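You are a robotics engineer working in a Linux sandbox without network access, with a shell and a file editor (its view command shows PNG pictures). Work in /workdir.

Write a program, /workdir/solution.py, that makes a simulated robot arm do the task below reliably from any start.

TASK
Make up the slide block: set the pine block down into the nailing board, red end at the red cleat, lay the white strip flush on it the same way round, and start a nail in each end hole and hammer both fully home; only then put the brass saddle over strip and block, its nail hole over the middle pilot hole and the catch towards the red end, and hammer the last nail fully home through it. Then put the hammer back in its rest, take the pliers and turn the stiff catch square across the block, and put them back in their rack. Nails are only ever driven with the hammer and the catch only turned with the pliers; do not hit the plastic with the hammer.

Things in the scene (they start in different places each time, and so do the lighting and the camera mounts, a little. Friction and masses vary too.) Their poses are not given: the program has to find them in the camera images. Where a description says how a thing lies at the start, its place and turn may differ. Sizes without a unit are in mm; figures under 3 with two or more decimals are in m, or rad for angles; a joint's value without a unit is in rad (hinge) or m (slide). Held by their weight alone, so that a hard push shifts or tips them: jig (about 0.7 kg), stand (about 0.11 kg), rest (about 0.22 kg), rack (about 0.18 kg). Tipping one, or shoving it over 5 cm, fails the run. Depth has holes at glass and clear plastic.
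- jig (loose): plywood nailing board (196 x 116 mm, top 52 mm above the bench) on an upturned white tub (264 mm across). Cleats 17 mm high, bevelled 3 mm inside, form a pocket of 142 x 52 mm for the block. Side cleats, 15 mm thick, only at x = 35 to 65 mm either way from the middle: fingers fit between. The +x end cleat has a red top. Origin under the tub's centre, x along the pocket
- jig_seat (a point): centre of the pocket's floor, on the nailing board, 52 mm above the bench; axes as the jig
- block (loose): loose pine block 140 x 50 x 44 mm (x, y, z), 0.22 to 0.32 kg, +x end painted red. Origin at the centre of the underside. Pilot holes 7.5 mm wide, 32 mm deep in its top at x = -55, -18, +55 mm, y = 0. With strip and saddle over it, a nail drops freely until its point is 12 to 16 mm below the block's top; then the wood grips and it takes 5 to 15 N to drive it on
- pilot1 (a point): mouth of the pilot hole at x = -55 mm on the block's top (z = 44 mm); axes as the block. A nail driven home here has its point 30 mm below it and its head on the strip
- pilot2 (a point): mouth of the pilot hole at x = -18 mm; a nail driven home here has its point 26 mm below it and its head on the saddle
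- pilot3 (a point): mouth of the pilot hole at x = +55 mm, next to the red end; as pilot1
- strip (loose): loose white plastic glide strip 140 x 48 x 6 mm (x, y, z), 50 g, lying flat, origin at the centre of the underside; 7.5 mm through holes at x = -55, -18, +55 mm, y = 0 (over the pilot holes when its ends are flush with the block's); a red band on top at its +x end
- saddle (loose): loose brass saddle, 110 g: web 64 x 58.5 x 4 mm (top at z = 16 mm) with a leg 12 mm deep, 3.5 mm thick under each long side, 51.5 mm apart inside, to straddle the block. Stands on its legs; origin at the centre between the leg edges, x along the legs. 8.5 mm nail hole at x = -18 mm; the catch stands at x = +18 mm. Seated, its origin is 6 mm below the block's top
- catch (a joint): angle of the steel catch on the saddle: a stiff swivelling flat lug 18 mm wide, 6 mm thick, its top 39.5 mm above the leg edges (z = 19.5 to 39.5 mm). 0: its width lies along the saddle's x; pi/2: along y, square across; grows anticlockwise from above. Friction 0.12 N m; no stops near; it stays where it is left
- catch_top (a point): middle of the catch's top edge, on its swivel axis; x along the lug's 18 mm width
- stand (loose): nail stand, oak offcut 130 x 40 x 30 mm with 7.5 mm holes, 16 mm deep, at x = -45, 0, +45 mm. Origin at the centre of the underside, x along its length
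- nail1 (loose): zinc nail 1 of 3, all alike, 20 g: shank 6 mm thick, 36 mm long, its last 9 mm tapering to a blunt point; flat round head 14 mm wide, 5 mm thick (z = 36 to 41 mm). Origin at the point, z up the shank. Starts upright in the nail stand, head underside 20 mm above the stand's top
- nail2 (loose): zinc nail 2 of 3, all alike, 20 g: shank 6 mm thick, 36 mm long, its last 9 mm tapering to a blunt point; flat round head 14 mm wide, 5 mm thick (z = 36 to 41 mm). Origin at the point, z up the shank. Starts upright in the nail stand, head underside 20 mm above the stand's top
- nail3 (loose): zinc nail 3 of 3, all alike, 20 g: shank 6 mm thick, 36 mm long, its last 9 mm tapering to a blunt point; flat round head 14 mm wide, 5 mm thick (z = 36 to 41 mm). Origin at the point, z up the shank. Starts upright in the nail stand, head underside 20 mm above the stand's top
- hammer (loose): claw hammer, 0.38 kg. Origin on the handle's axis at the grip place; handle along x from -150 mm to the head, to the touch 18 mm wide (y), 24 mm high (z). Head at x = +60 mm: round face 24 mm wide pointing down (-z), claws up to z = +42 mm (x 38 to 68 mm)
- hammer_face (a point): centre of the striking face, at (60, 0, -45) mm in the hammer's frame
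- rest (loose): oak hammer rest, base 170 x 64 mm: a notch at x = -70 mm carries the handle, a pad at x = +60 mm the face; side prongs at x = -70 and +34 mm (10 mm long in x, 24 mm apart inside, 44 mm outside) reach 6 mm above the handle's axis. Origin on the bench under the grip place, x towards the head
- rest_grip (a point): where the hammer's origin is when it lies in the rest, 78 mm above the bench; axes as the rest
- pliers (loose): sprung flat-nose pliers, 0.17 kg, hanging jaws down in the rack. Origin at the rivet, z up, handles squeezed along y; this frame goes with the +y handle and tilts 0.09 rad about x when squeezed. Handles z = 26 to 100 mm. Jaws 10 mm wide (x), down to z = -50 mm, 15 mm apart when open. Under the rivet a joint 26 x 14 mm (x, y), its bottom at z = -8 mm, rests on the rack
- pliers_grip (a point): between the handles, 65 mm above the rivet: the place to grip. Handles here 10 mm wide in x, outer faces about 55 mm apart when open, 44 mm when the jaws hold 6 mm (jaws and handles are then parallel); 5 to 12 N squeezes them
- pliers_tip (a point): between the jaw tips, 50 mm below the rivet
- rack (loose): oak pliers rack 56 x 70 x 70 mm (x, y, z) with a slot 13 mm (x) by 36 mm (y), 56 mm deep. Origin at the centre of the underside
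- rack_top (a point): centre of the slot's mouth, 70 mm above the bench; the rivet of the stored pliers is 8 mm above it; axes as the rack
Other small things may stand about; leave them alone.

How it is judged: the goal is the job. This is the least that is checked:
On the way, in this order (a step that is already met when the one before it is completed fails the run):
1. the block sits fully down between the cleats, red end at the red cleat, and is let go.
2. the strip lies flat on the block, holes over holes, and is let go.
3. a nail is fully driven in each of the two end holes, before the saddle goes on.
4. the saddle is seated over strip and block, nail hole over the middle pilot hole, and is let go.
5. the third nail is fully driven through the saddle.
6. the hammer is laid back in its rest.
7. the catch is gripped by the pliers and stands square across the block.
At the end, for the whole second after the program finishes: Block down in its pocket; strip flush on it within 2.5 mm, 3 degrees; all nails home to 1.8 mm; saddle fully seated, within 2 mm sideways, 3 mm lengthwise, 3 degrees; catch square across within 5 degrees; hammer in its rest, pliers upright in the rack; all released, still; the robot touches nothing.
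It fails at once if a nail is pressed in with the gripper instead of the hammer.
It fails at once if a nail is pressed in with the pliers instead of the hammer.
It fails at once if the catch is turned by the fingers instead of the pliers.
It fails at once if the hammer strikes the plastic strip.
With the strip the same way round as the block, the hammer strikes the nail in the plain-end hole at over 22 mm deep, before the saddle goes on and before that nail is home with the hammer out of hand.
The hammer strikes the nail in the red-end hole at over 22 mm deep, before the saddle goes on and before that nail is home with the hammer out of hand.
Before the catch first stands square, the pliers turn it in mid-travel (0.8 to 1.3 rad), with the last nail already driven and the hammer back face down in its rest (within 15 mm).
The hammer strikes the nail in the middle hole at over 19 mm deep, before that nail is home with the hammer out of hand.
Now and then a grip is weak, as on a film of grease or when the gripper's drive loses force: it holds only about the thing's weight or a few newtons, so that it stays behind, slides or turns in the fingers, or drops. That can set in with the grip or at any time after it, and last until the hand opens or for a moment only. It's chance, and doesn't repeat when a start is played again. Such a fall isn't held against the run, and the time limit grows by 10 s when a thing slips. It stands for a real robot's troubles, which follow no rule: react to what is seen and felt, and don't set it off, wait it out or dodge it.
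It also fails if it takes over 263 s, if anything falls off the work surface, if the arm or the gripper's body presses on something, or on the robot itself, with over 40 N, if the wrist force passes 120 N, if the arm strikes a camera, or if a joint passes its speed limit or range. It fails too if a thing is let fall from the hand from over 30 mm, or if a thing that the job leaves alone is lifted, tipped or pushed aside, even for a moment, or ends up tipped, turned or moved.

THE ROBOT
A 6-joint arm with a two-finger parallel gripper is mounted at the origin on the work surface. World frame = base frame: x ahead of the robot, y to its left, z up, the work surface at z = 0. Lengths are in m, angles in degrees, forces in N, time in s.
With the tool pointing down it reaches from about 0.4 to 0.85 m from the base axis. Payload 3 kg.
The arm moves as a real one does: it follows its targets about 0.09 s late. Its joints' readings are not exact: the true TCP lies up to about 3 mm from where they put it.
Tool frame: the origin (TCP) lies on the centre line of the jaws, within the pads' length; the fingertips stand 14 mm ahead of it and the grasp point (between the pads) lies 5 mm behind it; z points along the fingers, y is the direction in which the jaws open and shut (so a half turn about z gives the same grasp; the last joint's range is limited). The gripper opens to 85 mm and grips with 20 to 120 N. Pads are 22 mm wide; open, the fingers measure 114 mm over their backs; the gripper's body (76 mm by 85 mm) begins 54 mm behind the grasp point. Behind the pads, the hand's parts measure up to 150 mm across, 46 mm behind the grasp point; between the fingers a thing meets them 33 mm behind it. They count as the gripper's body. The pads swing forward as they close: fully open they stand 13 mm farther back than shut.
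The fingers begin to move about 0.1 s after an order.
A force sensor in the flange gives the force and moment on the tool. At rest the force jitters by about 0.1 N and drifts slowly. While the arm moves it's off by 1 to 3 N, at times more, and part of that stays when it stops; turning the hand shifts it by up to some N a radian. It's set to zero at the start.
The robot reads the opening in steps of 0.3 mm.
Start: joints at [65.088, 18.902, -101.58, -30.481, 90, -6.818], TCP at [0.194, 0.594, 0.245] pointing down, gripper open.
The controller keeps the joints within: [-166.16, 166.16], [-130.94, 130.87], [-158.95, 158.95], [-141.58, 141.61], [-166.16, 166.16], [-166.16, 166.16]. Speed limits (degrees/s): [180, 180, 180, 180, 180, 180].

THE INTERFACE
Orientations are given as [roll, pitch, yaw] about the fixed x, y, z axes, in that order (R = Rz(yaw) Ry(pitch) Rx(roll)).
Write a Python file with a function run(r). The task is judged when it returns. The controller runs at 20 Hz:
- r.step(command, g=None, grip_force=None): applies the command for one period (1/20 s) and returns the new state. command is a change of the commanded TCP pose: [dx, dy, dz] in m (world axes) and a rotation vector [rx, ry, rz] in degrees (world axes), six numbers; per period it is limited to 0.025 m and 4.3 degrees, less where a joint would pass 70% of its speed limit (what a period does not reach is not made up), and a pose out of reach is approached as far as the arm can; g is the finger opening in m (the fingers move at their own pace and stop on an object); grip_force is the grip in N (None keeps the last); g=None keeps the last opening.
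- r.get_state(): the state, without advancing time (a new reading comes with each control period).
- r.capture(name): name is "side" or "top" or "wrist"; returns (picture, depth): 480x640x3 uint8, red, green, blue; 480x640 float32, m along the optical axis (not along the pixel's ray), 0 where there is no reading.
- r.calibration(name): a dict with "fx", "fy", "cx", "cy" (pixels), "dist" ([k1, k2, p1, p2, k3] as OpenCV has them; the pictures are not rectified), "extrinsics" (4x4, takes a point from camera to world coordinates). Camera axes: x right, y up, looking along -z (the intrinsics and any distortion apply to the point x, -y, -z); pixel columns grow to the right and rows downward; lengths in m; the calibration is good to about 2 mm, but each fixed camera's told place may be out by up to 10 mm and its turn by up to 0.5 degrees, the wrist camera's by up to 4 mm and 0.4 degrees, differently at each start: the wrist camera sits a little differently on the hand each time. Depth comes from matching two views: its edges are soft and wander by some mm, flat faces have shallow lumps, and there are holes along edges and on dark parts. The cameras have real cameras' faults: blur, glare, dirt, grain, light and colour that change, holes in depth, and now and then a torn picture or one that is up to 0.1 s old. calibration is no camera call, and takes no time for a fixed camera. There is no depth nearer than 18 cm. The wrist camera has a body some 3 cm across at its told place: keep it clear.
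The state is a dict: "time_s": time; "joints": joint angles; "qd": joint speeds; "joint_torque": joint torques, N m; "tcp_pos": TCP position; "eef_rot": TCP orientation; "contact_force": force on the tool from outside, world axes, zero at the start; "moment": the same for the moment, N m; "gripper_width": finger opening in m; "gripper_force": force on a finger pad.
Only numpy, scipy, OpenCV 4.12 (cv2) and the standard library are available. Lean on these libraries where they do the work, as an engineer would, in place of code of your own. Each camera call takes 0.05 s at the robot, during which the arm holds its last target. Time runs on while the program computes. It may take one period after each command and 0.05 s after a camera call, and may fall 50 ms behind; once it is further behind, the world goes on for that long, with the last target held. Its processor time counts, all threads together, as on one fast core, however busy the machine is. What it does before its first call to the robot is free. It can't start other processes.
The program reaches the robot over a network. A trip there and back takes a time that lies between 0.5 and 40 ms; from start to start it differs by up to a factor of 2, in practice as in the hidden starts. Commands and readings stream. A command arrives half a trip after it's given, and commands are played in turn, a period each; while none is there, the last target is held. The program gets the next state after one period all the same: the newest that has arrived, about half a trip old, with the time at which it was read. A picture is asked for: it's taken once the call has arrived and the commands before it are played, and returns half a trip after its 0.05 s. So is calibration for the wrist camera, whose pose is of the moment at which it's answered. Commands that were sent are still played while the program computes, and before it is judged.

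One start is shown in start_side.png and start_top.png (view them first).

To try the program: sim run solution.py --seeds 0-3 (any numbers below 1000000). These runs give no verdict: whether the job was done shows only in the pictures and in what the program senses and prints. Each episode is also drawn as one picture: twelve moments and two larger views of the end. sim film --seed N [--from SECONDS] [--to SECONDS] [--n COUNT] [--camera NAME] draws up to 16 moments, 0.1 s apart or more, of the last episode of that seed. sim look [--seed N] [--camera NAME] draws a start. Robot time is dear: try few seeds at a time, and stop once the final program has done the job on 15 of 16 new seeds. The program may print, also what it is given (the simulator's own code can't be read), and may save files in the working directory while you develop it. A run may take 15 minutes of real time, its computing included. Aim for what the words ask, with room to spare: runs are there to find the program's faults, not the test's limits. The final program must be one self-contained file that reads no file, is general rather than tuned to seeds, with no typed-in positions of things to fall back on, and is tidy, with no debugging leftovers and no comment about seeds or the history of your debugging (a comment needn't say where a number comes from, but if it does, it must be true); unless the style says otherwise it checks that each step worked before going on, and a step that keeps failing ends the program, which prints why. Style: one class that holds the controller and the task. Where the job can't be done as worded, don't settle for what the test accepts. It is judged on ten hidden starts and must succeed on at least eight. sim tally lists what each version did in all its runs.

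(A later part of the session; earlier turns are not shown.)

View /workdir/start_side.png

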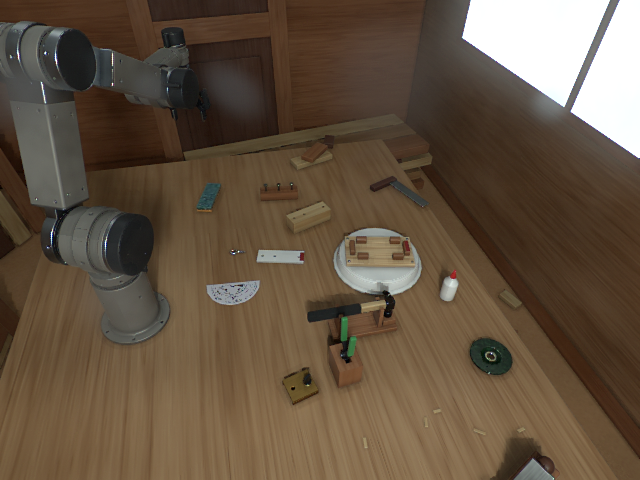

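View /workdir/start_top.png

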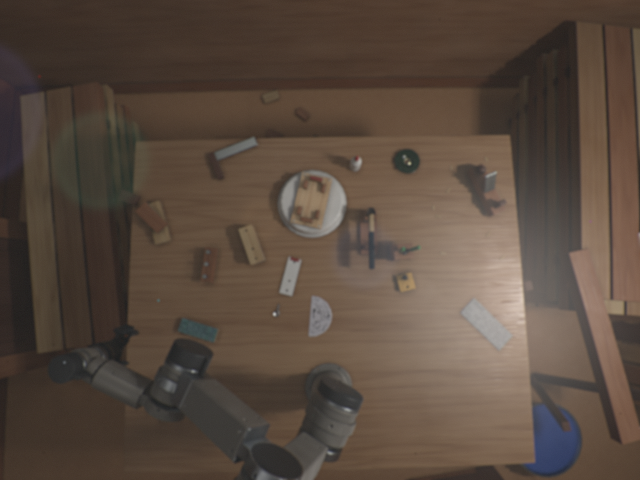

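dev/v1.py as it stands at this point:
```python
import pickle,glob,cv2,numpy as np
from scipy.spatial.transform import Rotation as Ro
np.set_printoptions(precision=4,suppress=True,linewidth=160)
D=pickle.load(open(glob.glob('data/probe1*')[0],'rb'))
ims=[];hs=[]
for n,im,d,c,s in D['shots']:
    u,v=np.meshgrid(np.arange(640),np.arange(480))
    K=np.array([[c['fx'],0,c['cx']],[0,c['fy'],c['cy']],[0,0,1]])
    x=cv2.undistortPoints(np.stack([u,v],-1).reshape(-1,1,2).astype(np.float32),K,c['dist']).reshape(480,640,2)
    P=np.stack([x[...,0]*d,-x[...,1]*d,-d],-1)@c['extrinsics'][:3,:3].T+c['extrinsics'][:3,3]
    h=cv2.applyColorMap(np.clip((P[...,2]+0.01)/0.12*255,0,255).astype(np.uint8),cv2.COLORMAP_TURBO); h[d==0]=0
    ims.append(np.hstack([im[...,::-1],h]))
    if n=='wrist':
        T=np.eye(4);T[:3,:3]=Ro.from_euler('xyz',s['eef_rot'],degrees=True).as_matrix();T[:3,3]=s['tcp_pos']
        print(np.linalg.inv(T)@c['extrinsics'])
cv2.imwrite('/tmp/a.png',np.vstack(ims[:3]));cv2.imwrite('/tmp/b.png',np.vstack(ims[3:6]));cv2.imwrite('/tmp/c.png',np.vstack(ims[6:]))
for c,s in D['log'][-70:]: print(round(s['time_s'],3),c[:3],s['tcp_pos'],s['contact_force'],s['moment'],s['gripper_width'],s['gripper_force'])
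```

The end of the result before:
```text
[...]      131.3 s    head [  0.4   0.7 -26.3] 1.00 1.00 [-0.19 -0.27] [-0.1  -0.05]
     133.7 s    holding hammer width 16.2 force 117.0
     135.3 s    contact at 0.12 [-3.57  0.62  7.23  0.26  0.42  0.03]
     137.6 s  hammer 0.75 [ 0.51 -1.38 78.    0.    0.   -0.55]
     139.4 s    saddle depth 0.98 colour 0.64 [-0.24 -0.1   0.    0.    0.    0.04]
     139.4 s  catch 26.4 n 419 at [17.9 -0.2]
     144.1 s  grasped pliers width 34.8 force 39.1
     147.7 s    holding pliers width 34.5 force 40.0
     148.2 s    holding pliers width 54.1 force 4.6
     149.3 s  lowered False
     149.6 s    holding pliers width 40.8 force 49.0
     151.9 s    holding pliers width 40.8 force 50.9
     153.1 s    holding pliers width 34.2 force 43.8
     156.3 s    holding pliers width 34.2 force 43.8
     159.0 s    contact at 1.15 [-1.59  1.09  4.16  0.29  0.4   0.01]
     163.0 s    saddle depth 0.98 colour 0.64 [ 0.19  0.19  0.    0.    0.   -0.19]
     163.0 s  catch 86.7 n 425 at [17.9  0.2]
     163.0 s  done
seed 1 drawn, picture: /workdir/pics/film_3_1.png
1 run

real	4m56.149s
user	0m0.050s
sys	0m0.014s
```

```bash
cd /workdir; cat > dev/show.py <<'E'
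import pickle,sys,glob,cv2,numpy as np
def load(run,i):
    s=pickle.load(open(f'data/{run}/{int(i):03d}.pkl','rb'));s['d']=s['d'].astype(np.float32)/20000;return s
if __name__=='__main__':
    run=sys.argv[1]
    if len(sys.argv)==2:
        for i in range(len(glob.glob(f'data/{run}/[0-9]*.pkl'))):
            s=load(run,i);print(i,round(s['state']['time_s'],1),s['tag'],s['held'] and s['held']['name'])
    else:
        ims=[]
        for a in sys.argv[2:]:
            s=load(run,a.rstrip('dz'));im=s['im'][...,::-1].copy()
            if 'd' in a:
                d=s['d'];im=cv2.applyColorMap(np.clip((d-.17)/(np.percentile(d[d>0],98)-.16 if (d>0).any() else 1)*255,0,255).astype(np.uint8),cv2.COLORMAP_TURBO);im[d==0]=0
            if 'z' in a: im=cv2.resize(im[150:390,170:490],(640,480),interpolation=cv2.INTER_CUBIC)
            cv2.putText(im,f"{a} {s['state']['time_s']:.1f}s",(5,20),0,.7,(0,255,0),2);ims.append(im)
        c=3 if len(ims)>4 else 2
        while len(ims)%c: ims.append(ims[0]*0)
        cv2.imwrite('/tmp/a.png',np.vstack([np.hstack(ims[i:i+c]) for i in range(0,len(ims),c)]))
E
python3 dev/show.py s1
```

View /workdir/pics/film_3_1.png

```text
0 2.0 survey/look None
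1 3.6 survey/look None
2 5.4 survey/look None
3 7.0 survey/look None
4 9.4 calibrate/look None
5 12.2 calibrate/look None
6 14.0 calibrate/look None
7 14.0 calibrate/look None
8 18.7 place_block/refresh/look_at/look None
9 20.4 place_block/refresh/look_at/look None
10 23.2 place_block/grasp/look block
11 25.4 place_block/put/check_grip/look block
12 29.6 place_block/refresh/look_at/look None
13 31.5 place_strip/refresh/look_at/look None
14 33.6 place_strip/grasp/look strip
15 36.0 place_strip/put/check_grip/look strip
16 39.0 place_strip/refresh/look_at/look None
17 41.5 start_nail/refresh/look_at/look None
18 43.7 start_nail/grasp/look nail
19 47.3 start_nail/put/check_grip/look nail
20 51.7 start_nail/look_at/look None
21 54.2 start_nail/refresh/look_at/look None
22 56.3 start_nail/grasp/look nail
23 59.9 start_nail/put/check_grip/look nail
24 63.9 start_nail/look_at/look None
25 65.7 take_hammer/look_at/look None
26 68.1 take_hammer/grasp/look hammer
27 70.3 drive/check_grip/look hammer
28 76.8 drive/look hammer
29 78.3 drive/check_grip/look hammer
30 84.9 drive/look hammer
31 87.4 return_hammer/put/check_grip/look hammer
32 91.5 return_hammer/look_at/look None
33 93.3 place_saddle/look_at/look None
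34 95.7 place_saddle/refresh/look_at/look None
35 98.1 place_saddle/grasp/look saddle
36 101.3 place_saddle/put/check_grip/look saddle
37 105.7 place_saddle/refresh/look_at/look None
38 108.4 start_nail/refresh/look_at/look None
39 110.2 start_nail/grasp/look nail
40 113.8 start_nail/put/check_grip/look nail
41 118.1 start_nail/look_at/look None
42 119.8 take_hammer/look_at/look None
43 122.3 take_hammer/grasp/look hammer
44 124.8 drive/check_grip/look hammer
45 131.3 drive/look hammer
46 133.7 return_hammer/put/check_grip/look hammer
47 137.6 return_hammer/look_at/look None
48 139.4 turn_catch/catch_angle/look_at/look None
49 141.7 turn_catch/refresh/look_at/look None
50 144.1 turn_catch/grasp/look pliers
51 147.7 turn_catch/check_grip/look pliers
52 148.2 turn_catch/check_grip/look pliers
53 149.6 turn_catch/check_grip/look pliers
54 151.9 turn_catch/check_grip/look pliers
55 153.1 turn_catch/check_grip/look pliers
56 156.3 turn_catch/put/check_grip/look pliers
57 160.9 turn_catch/refresh/look_at/look None
58 163.0 turn_catch/catch_angle/look_at/look None
```

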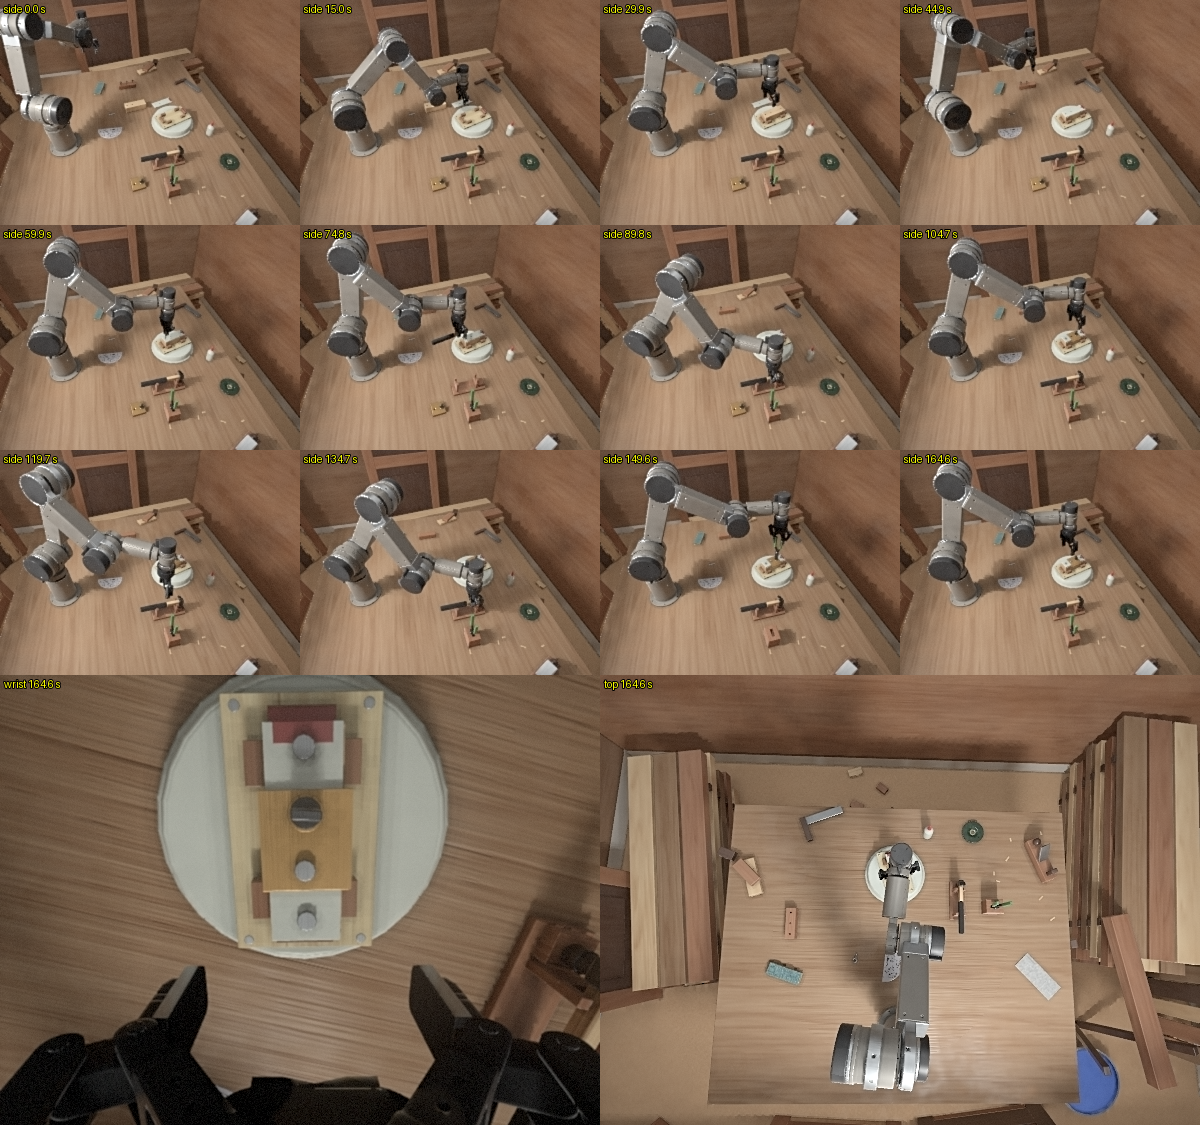

